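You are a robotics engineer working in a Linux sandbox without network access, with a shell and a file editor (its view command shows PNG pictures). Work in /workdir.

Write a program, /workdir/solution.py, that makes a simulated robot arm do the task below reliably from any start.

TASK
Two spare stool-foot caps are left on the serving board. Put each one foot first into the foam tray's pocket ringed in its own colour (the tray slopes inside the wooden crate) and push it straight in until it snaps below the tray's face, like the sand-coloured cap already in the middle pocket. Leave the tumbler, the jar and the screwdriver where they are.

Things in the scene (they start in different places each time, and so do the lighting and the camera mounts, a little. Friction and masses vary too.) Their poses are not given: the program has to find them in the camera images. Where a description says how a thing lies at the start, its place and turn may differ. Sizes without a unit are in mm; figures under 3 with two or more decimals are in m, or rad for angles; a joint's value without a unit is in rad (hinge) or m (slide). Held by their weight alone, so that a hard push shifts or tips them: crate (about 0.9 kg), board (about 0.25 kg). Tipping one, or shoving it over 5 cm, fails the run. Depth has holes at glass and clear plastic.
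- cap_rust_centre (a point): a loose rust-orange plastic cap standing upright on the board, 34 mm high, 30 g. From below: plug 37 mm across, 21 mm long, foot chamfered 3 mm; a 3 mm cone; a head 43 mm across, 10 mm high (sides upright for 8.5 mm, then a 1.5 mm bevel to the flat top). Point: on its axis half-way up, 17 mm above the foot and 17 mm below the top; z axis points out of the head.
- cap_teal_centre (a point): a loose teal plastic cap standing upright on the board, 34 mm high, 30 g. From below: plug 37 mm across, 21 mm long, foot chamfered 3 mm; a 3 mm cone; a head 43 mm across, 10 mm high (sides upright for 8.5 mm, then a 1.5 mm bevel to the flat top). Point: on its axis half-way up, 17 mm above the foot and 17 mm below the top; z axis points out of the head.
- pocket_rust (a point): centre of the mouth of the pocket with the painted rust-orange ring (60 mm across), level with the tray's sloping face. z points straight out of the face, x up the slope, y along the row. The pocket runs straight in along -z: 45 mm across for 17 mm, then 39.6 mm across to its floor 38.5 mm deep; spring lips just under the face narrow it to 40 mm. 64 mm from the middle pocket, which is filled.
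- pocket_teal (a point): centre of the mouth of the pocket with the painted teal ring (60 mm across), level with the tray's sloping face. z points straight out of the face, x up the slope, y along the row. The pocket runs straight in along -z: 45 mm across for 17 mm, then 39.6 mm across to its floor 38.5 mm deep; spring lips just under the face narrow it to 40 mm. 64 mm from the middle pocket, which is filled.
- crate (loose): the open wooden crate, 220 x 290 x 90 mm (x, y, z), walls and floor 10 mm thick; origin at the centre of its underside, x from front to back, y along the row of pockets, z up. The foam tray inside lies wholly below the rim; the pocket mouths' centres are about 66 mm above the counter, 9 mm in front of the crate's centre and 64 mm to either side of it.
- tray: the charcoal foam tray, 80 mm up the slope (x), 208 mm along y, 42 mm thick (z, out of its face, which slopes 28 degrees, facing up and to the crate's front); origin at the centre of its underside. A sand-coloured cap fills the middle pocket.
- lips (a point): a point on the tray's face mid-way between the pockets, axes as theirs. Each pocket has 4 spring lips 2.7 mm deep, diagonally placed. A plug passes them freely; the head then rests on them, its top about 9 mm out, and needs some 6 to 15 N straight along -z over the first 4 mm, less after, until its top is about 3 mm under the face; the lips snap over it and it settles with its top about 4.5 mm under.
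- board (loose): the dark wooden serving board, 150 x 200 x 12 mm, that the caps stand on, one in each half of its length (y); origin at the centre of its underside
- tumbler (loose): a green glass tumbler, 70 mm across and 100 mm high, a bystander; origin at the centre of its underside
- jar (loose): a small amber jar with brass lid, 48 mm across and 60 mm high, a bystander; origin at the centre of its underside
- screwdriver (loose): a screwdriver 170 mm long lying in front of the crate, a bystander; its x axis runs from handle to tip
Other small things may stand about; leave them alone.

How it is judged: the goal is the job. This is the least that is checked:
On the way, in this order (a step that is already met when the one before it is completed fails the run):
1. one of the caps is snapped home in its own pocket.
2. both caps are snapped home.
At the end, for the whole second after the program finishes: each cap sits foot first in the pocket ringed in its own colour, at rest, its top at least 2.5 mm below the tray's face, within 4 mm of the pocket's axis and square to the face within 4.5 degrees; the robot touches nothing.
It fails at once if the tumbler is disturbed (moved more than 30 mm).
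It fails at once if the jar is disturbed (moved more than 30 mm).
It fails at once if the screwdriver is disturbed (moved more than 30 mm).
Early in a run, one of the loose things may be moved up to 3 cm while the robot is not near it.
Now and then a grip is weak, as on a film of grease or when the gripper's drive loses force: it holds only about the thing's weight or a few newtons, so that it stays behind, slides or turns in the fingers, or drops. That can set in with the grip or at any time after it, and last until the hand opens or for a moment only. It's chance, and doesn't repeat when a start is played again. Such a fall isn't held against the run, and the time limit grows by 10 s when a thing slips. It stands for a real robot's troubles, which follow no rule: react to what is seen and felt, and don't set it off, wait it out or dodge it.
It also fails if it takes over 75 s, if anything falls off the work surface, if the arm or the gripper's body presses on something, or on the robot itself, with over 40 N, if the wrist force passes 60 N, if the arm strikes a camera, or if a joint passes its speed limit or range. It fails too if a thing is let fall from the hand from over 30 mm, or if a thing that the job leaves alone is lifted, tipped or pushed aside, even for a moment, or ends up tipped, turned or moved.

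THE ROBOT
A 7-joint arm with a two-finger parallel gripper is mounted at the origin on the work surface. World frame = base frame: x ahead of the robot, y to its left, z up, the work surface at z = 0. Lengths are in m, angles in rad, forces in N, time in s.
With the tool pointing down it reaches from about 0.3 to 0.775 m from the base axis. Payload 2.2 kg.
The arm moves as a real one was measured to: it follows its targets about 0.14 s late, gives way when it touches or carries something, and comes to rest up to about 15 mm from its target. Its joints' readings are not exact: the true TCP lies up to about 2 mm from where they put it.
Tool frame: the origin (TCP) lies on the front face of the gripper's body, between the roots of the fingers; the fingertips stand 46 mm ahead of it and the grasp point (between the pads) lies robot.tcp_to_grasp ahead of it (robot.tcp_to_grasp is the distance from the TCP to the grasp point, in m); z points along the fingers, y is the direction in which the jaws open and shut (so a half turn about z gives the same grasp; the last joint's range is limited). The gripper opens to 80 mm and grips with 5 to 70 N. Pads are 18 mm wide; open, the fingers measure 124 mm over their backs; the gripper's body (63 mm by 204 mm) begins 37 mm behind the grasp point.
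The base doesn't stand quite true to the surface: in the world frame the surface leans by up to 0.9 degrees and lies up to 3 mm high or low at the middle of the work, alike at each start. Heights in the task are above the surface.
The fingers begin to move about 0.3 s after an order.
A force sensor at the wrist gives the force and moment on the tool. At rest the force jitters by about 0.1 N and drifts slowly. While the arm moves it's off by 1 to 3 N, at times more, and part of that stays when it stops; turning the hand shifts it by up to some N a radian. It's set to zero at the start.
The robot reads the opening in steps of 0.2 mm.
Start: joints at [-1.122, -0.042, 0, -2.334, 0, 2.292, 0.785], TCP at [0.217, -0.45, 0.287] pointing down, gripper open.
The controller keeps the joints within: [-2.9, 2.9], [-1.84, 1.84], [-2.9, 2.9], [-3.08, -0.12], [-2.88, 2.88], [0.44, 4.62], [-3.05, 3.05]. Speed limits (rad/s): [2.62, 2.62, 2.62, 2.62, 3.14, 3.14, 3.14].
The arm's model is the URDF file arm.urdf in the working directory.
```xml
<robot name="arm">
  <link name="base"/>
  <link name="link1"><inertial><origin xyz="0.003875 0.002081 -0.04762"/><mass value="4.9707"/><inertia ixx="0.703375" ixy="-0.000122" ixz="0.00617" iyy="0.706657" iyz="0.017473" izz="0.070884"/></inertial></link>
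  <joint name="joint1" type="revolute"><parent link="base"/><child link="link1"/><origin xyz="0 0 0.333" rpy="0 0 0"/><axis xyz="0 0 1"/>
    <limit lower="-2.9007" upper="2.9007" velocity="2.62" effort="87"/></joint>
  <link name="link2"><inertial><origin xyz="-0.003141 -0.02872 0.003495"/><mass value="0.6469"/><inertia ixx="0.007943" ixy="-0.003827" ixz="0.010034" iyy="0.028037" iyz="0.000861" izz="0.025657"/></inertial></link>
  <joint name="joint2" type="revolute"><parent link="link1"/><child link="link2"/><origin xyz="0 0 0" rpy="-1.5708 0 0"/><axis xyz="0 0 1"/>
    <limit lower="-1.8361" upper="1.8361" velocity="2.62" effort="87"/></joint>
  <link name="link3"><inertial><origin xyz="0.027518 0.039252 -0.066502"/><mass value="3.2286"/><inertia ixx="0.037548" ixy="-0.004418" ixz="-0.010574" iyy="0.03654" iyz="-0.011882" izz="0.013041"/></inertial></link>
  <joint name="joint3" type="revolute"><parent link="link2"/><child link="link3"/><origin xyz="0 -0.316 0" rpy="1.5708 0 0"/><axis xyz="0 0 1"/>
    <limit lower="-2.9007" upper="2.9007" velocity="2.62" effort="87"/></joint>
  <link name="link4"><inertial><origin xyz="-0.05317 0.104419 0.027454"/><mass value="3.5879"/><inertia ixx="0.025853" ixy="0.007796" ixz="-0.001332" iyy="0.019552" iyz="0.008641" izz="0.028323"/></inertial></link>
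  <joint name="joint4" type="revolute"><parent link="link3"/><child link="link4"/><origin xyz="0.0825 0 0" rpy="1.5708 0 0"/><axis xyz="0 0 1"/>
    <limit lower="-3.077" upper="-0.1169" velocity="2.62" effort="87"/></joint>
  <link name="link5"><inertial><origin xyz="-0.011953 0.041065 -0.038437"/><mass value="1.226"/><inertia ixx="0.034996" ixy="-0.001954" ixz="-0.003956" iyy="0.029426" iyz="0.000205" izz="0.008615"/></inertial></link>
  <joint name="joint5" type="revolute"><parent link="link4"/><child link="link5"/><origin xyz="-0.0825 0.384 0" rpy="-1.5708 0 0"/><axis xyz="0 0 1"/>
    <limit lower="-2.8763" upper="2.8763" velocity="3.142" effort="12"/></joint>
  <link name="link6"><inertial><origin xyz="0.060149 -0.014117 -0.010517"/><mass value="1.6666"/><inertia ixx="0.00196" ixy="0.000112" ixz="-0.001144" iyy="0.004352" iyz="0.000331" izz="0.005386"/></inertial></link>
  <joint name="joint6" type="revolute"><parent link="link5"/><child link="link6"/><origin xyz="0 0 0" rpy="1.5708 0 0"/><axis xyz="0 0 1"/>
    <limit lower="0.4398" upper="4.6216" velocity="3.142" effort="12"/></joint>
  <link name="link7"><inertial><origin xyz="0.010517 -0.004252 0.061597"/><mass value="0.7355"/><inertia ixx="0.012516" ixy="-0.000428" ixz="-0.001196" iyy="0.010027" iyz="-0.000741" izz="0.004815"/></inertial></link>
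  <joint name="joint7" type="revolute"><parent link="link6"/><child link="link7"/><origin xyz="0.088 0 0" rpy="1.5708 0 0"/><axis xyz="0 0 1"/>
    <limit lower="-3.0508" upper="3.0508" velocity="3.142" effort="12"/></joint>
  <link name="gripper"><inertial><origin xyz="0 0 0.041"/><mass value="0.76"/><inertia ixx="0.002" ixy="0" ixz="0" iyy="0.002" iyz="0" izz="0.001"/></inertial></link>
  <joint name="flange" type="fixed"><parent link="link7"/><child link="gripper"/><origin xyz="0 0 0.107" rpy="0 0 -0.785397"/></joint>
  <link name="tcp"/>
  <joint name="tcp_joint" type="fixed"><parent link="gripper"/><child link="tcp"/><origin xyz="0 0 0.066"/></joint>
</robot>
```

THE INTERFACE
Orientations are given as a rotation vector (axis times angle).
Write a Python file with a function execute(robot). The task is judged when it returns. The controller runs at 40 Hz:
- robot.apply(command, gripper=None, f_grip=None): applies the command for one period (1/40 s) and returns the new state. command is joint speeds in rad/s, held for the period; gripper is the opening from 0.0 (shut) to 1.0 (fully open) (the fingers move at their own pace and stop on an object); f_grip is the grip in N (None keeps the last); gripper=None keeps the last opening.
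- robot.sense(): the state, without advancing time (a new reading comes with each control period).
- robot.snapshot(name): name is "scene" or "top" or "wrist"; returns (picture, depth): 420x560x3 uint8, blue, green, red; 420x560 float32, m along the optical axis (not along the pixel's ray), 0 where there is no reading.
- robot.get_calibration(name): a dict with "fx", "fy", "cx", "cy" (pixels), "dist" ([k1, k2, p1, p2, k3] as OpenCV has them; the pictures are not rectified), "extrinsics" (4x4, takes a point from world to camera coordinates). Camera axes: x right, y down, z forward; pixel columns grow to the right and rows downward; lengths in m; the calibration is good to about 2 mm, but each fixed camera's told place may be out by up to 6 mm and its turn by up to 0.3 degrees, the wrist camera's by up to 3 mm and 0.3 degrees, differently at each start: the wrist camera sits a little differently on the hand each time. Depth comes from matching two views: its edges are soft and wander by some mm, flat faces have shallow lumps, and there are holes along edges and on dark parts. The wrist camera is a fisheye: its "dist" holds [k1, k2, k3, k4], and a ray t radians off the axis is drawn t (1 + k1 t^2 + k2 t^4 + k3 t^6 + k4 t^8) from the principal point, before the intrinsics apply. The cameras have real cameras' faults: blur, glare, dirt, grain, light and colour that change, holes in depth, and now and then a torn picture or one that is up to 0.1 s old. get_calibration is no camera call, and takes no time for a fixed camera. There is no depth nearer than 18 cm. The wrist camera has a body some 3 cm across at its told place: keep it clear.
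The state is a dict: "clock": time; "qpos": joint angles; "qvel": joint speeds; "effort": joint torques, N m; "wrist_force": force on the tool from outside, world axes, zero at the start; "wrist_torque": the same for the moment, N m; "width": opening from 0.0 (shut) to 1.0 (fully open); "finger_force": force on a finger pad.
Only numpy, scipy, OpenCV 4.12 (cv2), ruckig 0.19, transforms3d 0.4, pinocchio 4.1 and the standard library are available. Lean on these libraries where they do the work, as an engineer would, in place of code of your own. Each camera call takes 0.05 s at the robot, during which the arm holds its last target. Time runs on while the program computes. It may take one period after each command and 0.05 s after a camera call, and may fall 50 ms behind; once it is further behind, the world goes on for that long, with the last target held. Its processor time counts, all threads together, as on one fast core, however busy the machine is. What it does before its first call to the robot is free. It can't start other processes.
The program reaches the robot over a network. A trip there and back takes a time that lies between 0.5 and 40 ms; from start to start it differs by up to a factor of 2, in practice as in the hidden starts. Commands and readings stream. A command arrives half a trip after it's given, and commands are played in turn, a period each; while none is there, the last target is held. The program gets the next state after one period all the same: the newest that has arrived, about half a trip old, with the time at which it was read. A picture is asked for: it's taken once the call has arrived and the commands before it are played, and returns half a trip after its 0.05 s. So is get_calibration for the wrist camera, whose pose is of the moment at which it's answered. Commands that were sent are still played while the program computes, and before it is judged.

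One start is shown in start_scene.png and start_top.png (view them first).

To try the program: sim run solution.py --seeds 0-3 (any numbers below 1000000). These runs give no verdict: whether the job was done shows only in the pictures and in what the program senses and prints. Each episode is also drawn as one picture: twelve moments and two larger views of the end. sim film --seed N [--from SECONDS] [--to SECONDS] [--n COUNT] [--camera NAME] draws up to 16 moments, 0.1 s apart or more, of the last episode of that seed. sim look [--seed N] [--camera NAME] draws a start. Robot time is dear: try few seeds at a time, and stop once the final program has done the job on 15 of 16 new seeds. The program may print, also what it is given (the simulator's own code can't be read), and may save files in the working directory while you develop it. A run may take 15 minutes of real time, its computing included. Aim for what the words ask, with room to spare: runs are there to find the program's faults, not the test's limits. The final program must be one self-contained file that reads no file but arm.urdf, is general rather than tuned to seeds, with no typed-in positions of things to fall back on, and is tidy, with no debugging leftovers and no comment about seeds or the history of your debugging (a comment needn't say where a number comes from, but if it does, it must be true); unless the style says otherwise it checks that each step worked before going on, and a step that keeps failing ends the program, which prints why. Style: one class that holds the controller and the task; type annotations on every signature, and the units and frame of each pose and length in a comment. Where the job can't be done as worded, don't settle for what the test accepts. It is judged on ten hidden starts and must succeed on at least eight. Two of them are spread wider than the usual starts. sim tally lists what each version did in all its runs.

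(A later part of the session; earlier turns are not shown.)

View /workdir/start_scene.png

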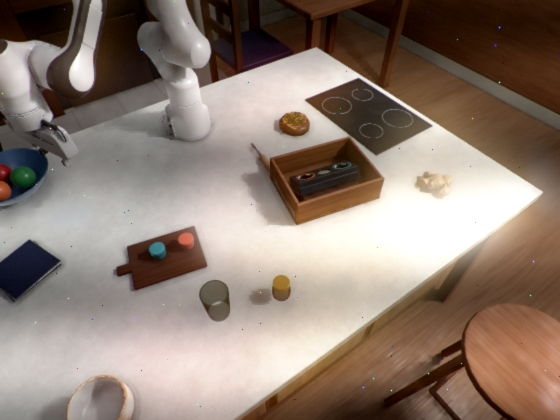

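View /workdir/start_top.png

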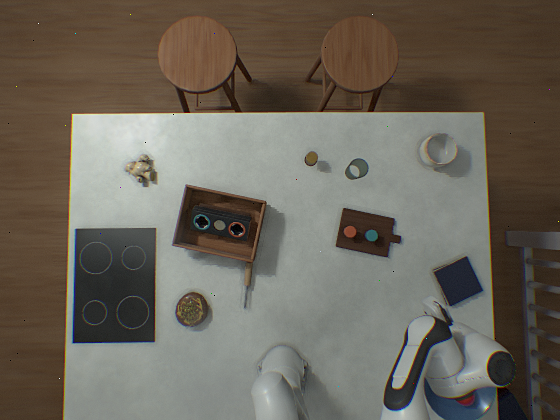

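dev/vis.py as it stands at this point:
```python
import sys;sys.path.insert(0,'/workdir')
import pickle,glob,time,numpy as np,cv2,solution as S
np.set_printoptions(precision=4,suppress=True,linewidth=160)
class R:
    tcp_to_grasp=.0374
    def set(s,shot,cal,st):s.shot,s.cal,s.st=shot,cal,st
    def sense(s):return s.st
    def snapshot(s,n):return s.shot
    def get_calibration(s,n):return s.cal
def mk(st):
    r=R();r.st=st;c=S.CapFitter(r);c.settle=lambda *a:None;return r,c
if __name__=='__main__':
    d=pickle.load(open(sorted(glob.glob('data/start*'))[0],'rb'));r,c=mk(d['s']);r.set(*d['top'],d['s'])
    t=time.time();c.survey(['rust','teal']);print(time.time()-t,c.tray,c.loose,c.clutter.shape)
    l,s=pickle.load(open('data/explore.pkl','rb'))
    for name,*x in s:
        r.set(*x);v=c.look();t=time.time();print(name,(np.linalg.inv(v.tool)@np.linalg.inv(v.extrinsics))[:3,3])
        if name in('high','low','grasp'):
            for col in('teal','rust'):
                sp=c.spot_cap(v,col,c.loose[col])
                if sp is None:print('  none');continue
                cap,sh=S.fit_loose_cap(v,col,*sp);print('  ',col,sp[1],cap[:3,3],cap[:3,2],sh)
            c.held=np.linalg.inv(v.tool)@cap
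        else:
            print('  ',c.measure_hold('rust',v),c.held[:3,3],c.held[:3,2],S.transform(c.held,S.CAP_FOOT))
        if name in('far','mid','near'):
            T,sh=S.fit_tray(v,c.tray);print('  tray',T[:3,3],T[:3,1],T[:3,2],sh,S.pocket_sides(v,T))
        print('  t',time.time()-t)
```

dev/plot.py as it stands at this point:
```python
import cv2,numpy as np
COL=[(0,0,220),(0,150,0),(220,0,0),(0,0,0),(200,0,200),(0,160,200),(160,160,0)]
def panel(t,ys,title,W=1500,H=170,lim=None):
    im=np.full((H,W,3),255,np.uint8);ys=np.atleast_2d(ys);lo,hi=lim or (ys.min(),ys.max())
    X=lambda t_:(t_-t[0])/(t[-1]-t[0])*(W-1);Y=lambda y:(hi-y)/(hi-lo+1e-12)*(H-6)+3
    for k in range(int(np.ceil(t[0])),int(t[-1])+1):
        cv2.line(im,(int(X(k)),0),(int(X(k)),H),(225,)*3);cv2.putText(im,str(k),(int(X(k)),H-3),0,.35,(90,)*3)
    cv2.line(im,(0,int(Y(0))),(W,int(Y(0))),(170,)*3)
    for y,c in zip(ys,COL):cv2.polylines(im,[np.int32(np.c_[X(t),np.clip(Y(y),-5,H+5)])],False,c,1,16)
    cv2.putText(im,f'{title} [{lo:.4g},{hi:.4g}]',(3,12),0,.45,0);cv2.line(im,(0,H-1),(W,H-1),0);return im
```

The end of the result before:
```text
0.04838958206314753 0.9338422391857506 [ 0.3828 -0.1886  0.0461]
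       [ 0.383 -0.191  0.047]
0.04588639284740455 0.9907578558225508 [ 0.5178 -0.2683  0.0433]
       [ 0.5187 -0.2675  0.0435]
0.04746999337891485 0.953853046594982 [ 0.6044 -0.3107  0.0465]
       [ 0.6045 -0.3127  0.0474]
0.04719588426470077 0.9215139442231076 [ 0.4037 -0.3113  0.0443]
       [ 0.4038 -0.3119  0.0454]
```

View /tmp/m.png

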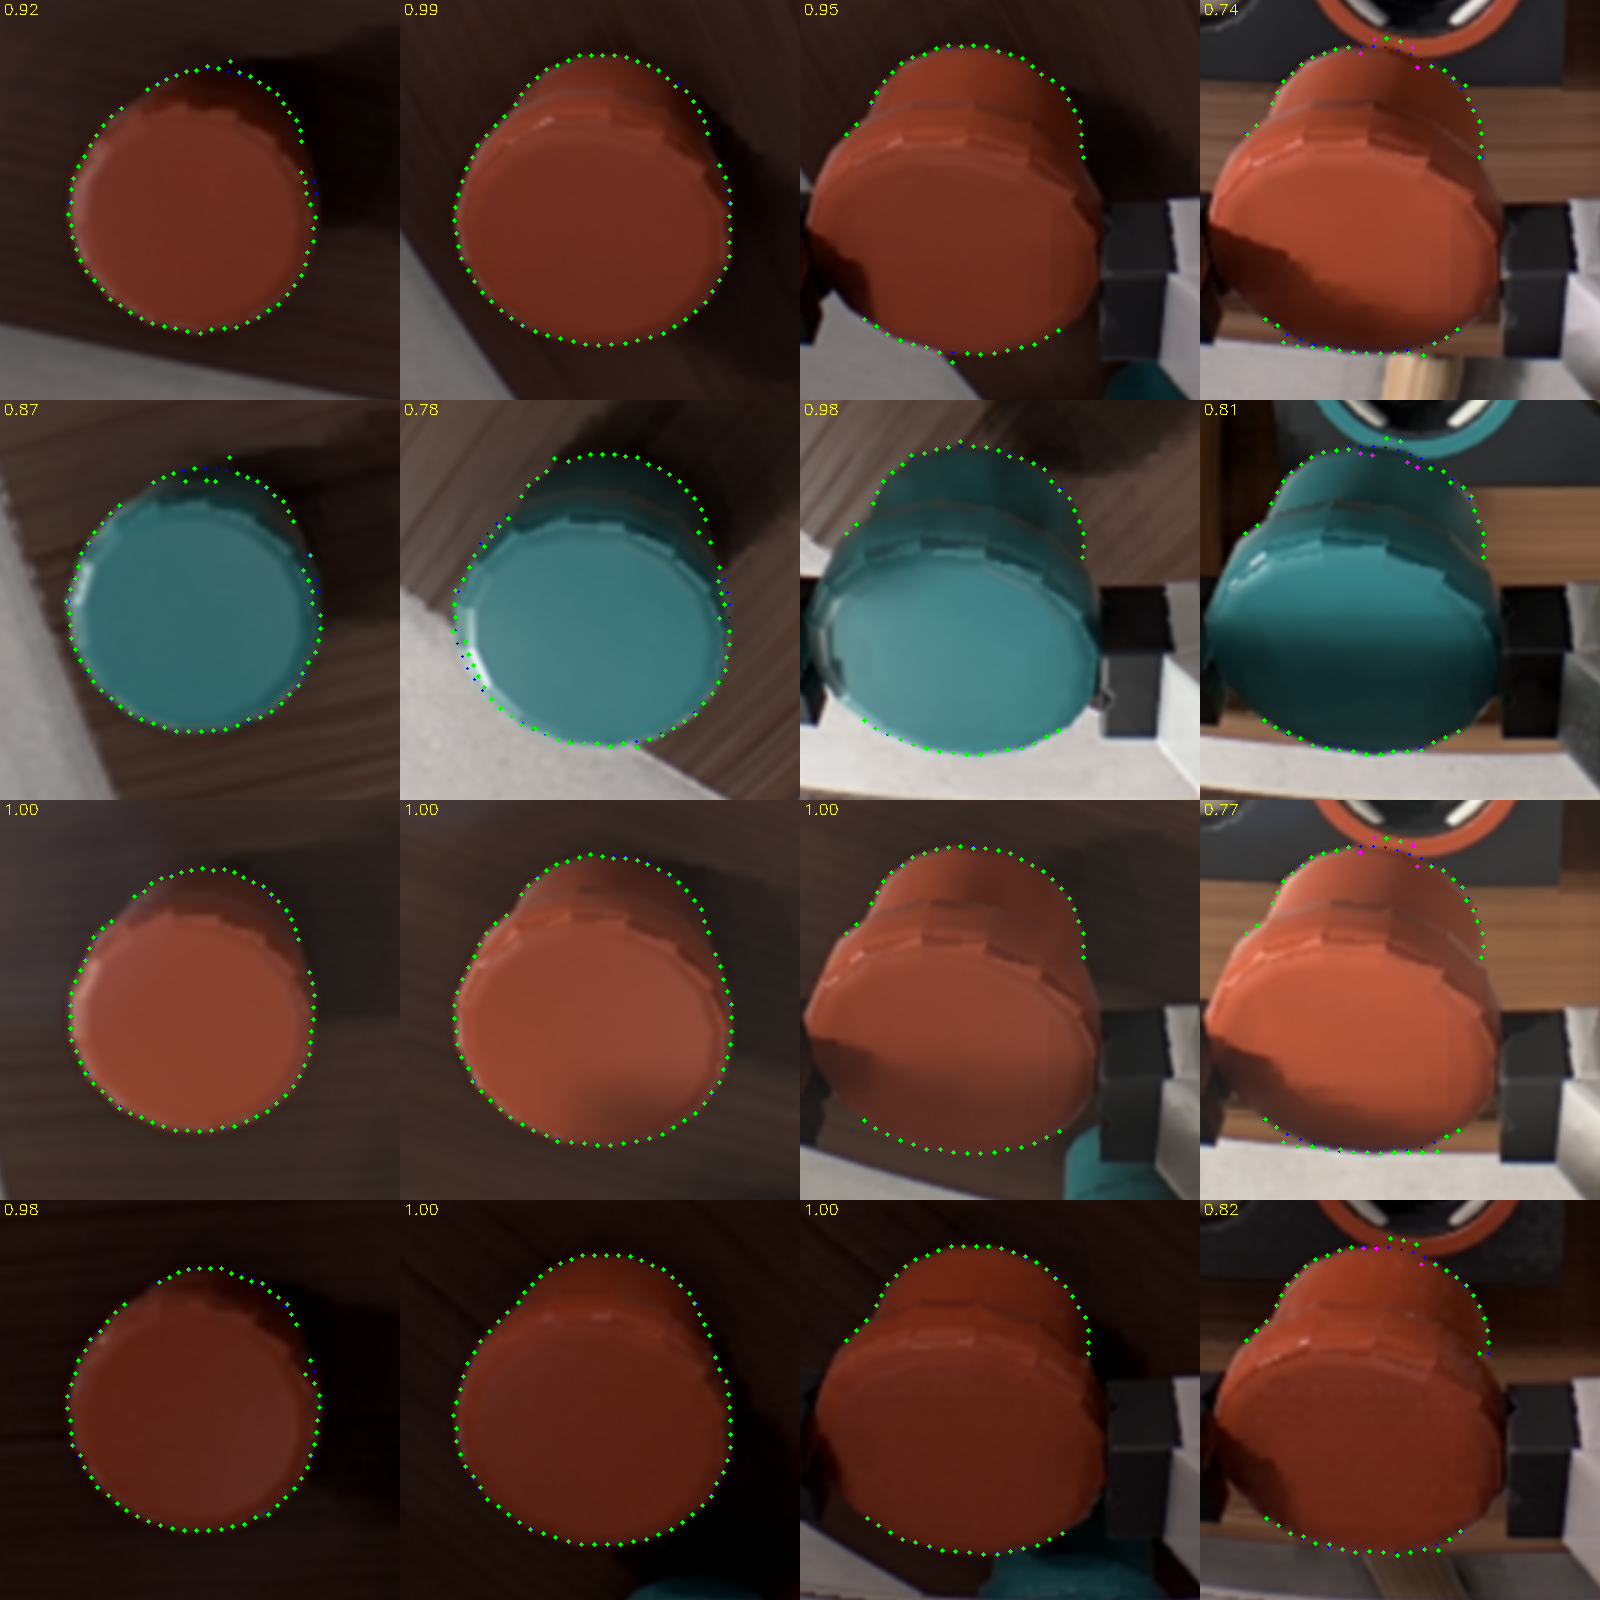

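```bash
cd /workdir; cat > dev/kin.py <<'E'
from vis import *
from multiprocessing import Pool
HOME=np.array([-1.122,-.042,0,-2.334,0,2.292,.785])
def trial(a):
    seed,par=a;rng=np.random.default_rng(seed);r,c=mk({'qpos':HOME})
    if par:
        g3,g5=par
        def inverse(goal,joints):
            for _ in range(2):
                e=S.pose_error(goal,c.forward(joints));J=c.jacobian(joints,c.tcp_frame);d=-joints*np.minimum(np.array([0,0,g3,0,g5,0,0])*np.linalg.norm(e[:3]),.7)
                joints=joints+d+J.T@np.linalg.solve(J@J.T+1e-5*np.eye(6),e-J@d)
            return joints
        c.inverse=inverse
    c.tray=S.make_pose((rng.uniform(.48,.70),rng.uniform(.06,.34),0),rng.uniform(-.55,.55))@S.TRAY_IN_CRATE;c.sides={'a':1,'b':-1};T=[0];rate=[0]
    def move(g,speed=.45):
        L=c.line(g,speed);q=c.wanted[-1][0]
        for p in L:
            n=c.inverse(p,q);rate[0]=max(rate[0],abs(n-q).max()*40);q=n
        c.wanted=[(q,q*0)]*2;T[0]+=len(L)/40
    c.move=move
    try:
        for k in 'ab':
            p=np.array([rng.uniform(.3,.64),rng.uniform(-.4,-.08),.03]);y=np.arctan2(p[1],p[0])/2
            c.travel(S.make_pose(p+S.UP*.155,y,roll=np.pi));c.move(S.make_pose(p+S.UP*.05,y+rng.uniform(-.6,.6),roll=np.pi))
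            c.travel(c.facing(k,.17));c.move(c.facing(k,.05));c.move(c.facing(k,.105));P=c.pocket(k);l=P@S.make_pose(pitch=S.TRAY_SLOPE-S.PUSH_TILT,roll=np.pi)
            for z in(.024,-.031,.024):c.move(S.anchored(l,S.PUSH_POINT,S.transform(P,S.UP*z)))
            c.move(c.facing(k,.105))
    except RuntimeError as e:return np.nan,0,(seed,c.tray[:2,3],round(np.degrees(np.arctan2(c.tray[1,0],c.tray[0,0]))),str(e),c.wanted[-1][0].round(2))
    return T[0],rate[0],None
if __name__=='__main__':
  with Pool(4) as P:
    for par in eval(sys.argv[1]):
        R=P.map(trial,[(s,par) for s in range(200)]);t=np.array([x[0] for x in R]);print(par,np.isnan(t).sum(),np.nanpercentile(t,[50,90,100]),max(x[1] for x in R))
        for x in [x for x in R if x[2]][:4]:print('   ',x[2])
E
OMP_NUM_THREADS=1 python3 dev/kin.py "[None,(0,0),(4,4),(10,10),(25,25),(5,20),(0,20)]"
cat > dev/p.py <<'E'
from vis import *
from plot import panel
rows=[]
for f in sorted(glob.glob('data/run_*'))[-4:]:
    log,views,ev,sh=pickle.load(open(f,'rb'));r,c=mk(log[0][1]);A=[]
    for e in [e for e in ev if ' press' in e][:2]:
        t1=float(e.split()[0]);L=[(p,s) for p,s in log if t1-2<s['clock']<t1+.4];tr=[x for x in views if x[0]>t1][0][3];t=np.array([s['clock'] for p,s in L])
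        X=np.array([S.transform(np.linalg.inv(tr)@c.forward(s['qpos']),S.PUSH_POINT) for p,s in L])*1e3;F=np.array([s['wrist_force'] for p,s in L]);F=(F-F[:8].mean(0))@tr[:3,:3]
        A.append(panel(t,[F[:,0],X[:,0],F[:,2],X[:,2]],'Fx red, x green, Fz blue, z black',W=750,H=280,lim=(-10,18)))
    if len(A)==2:rows.append(np.hstack(A))
cv2.imwrite('/tmp/m.png',np.vstack(rows))
E
python3 dev/p.py
```

View /tmp/m.png

```text
None 19 [23.3   27.175 42.175] 3.4328803663452243
    (2, array([0.5291, 0.1405]), 20, 'the arm cannot reach [0.432 0.174 0.216]', array([-0.71, -0.2 ,  0.15, -2.74,  0.05,  2.54,  0.19]))
    (3, array([0.4903, 0.1234]), 19, 'the arm cannot reach [0.423 0.168 0.215]', array([ 0.33,  0.18,  0.12, -2.75,  0.26,  3.43,  0.63]))
    (11, array([0.4993, 0.1988]), 6, 'the arm cannot reach [0.465 0.259 0.131]', array([-1.81, -0.36,  2.34, -2.56, -0.24,  3.26,  1.54]))
    (29, array([0.482 , 0.2016]), 1, 'the arm cannot reach [0.401 0.264 0.216]', array([-0.77,  0.17,  0.02, -2.28, -0.01,  2.45,  0.99]))
(0, 0) 39 [23.45  28.675 37.6  ] 11.59243313022479
    (2, array([0.5291, 0.1405]), 20, 'the arm cannot reach [0.432 0.174 0.216]', array([-0.83, -0.2 ,  0.28, -2.74,  0.1 ,  2.54,  0.16]))
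    (11, array([0.4993, 0.1988]), 6, 'the arm cannot reach [0.483 0.133 0.11 ]', array([-0.98, -0.14,  1.47, -2.75,  0.77,  3.21,  0.41]))
    (12, array([0.5267, 0.3281]), -20, 'the arm cannot reach [0.504 0.268 0.082]', array([-2.22, -0.41,  2.77, -2.28, -0.06,  2.8 ,  1.77]))
    (18, array([0.5591, 0.263 ]), -14, 'the arm cannot reach [ 0.519 -0.215  0.185]', array([-1.69, -0.53,  2.27, -2.13,  0.02,  2.79,  1.72]))
(4, 4) 18 [23.1375 27.4375 38.675 ] 6.26735970343546
    (2, array([0.5291, 0.1405]), 20, 'the arm cannot reach [0.432 0.174 0.216]', array([-0.69, -0.2 ,  0.14, -2.74,  0.05,  2.54,  0.2 ]))
    (11, array([0.4993, 0.1988]), 6, 'the arm cannot reach [0.465 0.259 0.131]', array([-1.81, -0.36,  2.34, -2.56, -0.24,  3.26,  1.54]))
    (25, array([0.5068, 0.0628]), -18, 'the arm cannot reach [0.465 0.009 0.11 ]', array([-0.19, -0.14,  0.09, -2.77, -1.23,  3.05,  2.21]))
    (29, array([0.482 , 0.2016]), 1, 'the arm cannot reach [0.453 0.265 0.131]', array([-1.67, -0.38,  2.22, -2.56, -0.38,  3.21,  1.79]))
(10, 10) 16 [22.8    27.0775 36.225 ] 6.715542067316136
    (2, array([0.5291, 0.1405]), 20, 'the arm cannot reach [0.432 0.174 0.216]', array([-0.61, -0.2 ,  0.05, -2.74,  0.02,  2.54,  0.22]))
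    (11, array([0.4993, 0.1988]), 6, 'the arm cannot reach [0.413 0.254 0.216]', array([-0.92,  0.01,  0.07, -2.49, -0.  ,  2.51, -0.15]))
    (29, array([0.482 , 0.2016]), 1, 'the arm cannot reach [0.456 0.137 0.131]', array([-1.84, -0.33,  2.05, -2.7 , -0.67,  3.4 ,  1.77]))
    (44, array([0.498 , 0.1332]), -6, 'the arm cannot reach [0.464 0.072 0.131]', array([-1.95, -0.32,  2.03, -2.73, -0.65,  3.41,  1.73]))
(25, 25) 12 [22.9  28.14 42.7 ] 5.940032601942775
    (2, array([0.5291, 0.1405]), 20, 'the arm cannot reach [0.432 0.174 0.216]', array([-0.57, -0.2 ,  0.01, -2.74,  0.  ,  2.54,  0.23]))
    (11, array([0.4993, 0.1988]), 6, 'the arm cannot reach [0.413 0.254 0.216]', array([-0.86,  0.01,  0.01, -2.49, -0.  ,  2.51, -0.15]))
    (29, array([0.482 , 0.2016]), 1, 'the arm cannot reach [0.456 0.137 0.131]', array([-1.83, -0.35,  2.02, -2.68, -0.8 ,  3.4 ,  1.88]))
    (44, array([0.498 , 0.1332]), -6, 'the arm cannot reach [ 0.355 -0.292  0.185]', array([ 1.76,  0.24, -1.34, -2.6 , -0.35,  3.07,  1.7 ]))
(5, 20) 18 [22.925  27.4625 37.65  ] 6.1615918016828175
    (2, array([0.5291, 0.1405]), 20, 'the arm cannot reach [0.432 0.174 0.216]', array([-0.64, -0.2 ,  0.09, -2.74,  0.03,  2.54,  0.21]))
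    (3, array([0.4903, 0.1234]), 19, 'the arm cannot reach [0.485 0.054 0.131]', array([ 2.45, -0.27, -2.33, -2.71,  0.29,  3.38,  0.22]))
    (11, array([0.4993, 0.1988]), 6, 'the arm cannot reach [0.413 0.254 0.216]', array([-0.93,  0.01,  0.08, -2.49, -0.  ,  2.51, -0.15]))
    (29, array([0.482 , 0.2016]), 1, 'the arm cannot reach [0.456 0.137 0.131]', array([-1.9 , -0.28,  2.2 , -2.74, -0.26,  3.38,  1.4 ]))
(0, 20) 31 [23.225 26.93  35.25 ] 6.685561296375013
    (2, array([0.5291, 0.1405]), 20, 'the arm cannot reach [0.432 0.174 0.216]', array([-0.73, -0.2 ,  0.18, -2.74,  0.06,  2.54,  0.18]))
    (3, array([0.4903, 0.1234]), 19, 'the arm cannot reach [ 0.463 -0.349  0.185]', array([ 2.05,  0.07, -1.48, -2.7 ,  0.92,  3.2 ,  0.11]))
    (11, array([0.4993, 0.1988]), 6, 'the arm cannot reach [0.49  0.262 0.082]', array([-2.28, -0.36,  2.82, -2.39,  0.09,  2.92,  1.15]))
    (20, array([0.5334, 0.1928]), -24, 'the arm cannot reach [ 0.334 -0.084  0.185]', array([ 1.42,  0.41, -0.92, -2.26, -0.25,  2.78,  2.01]))
```

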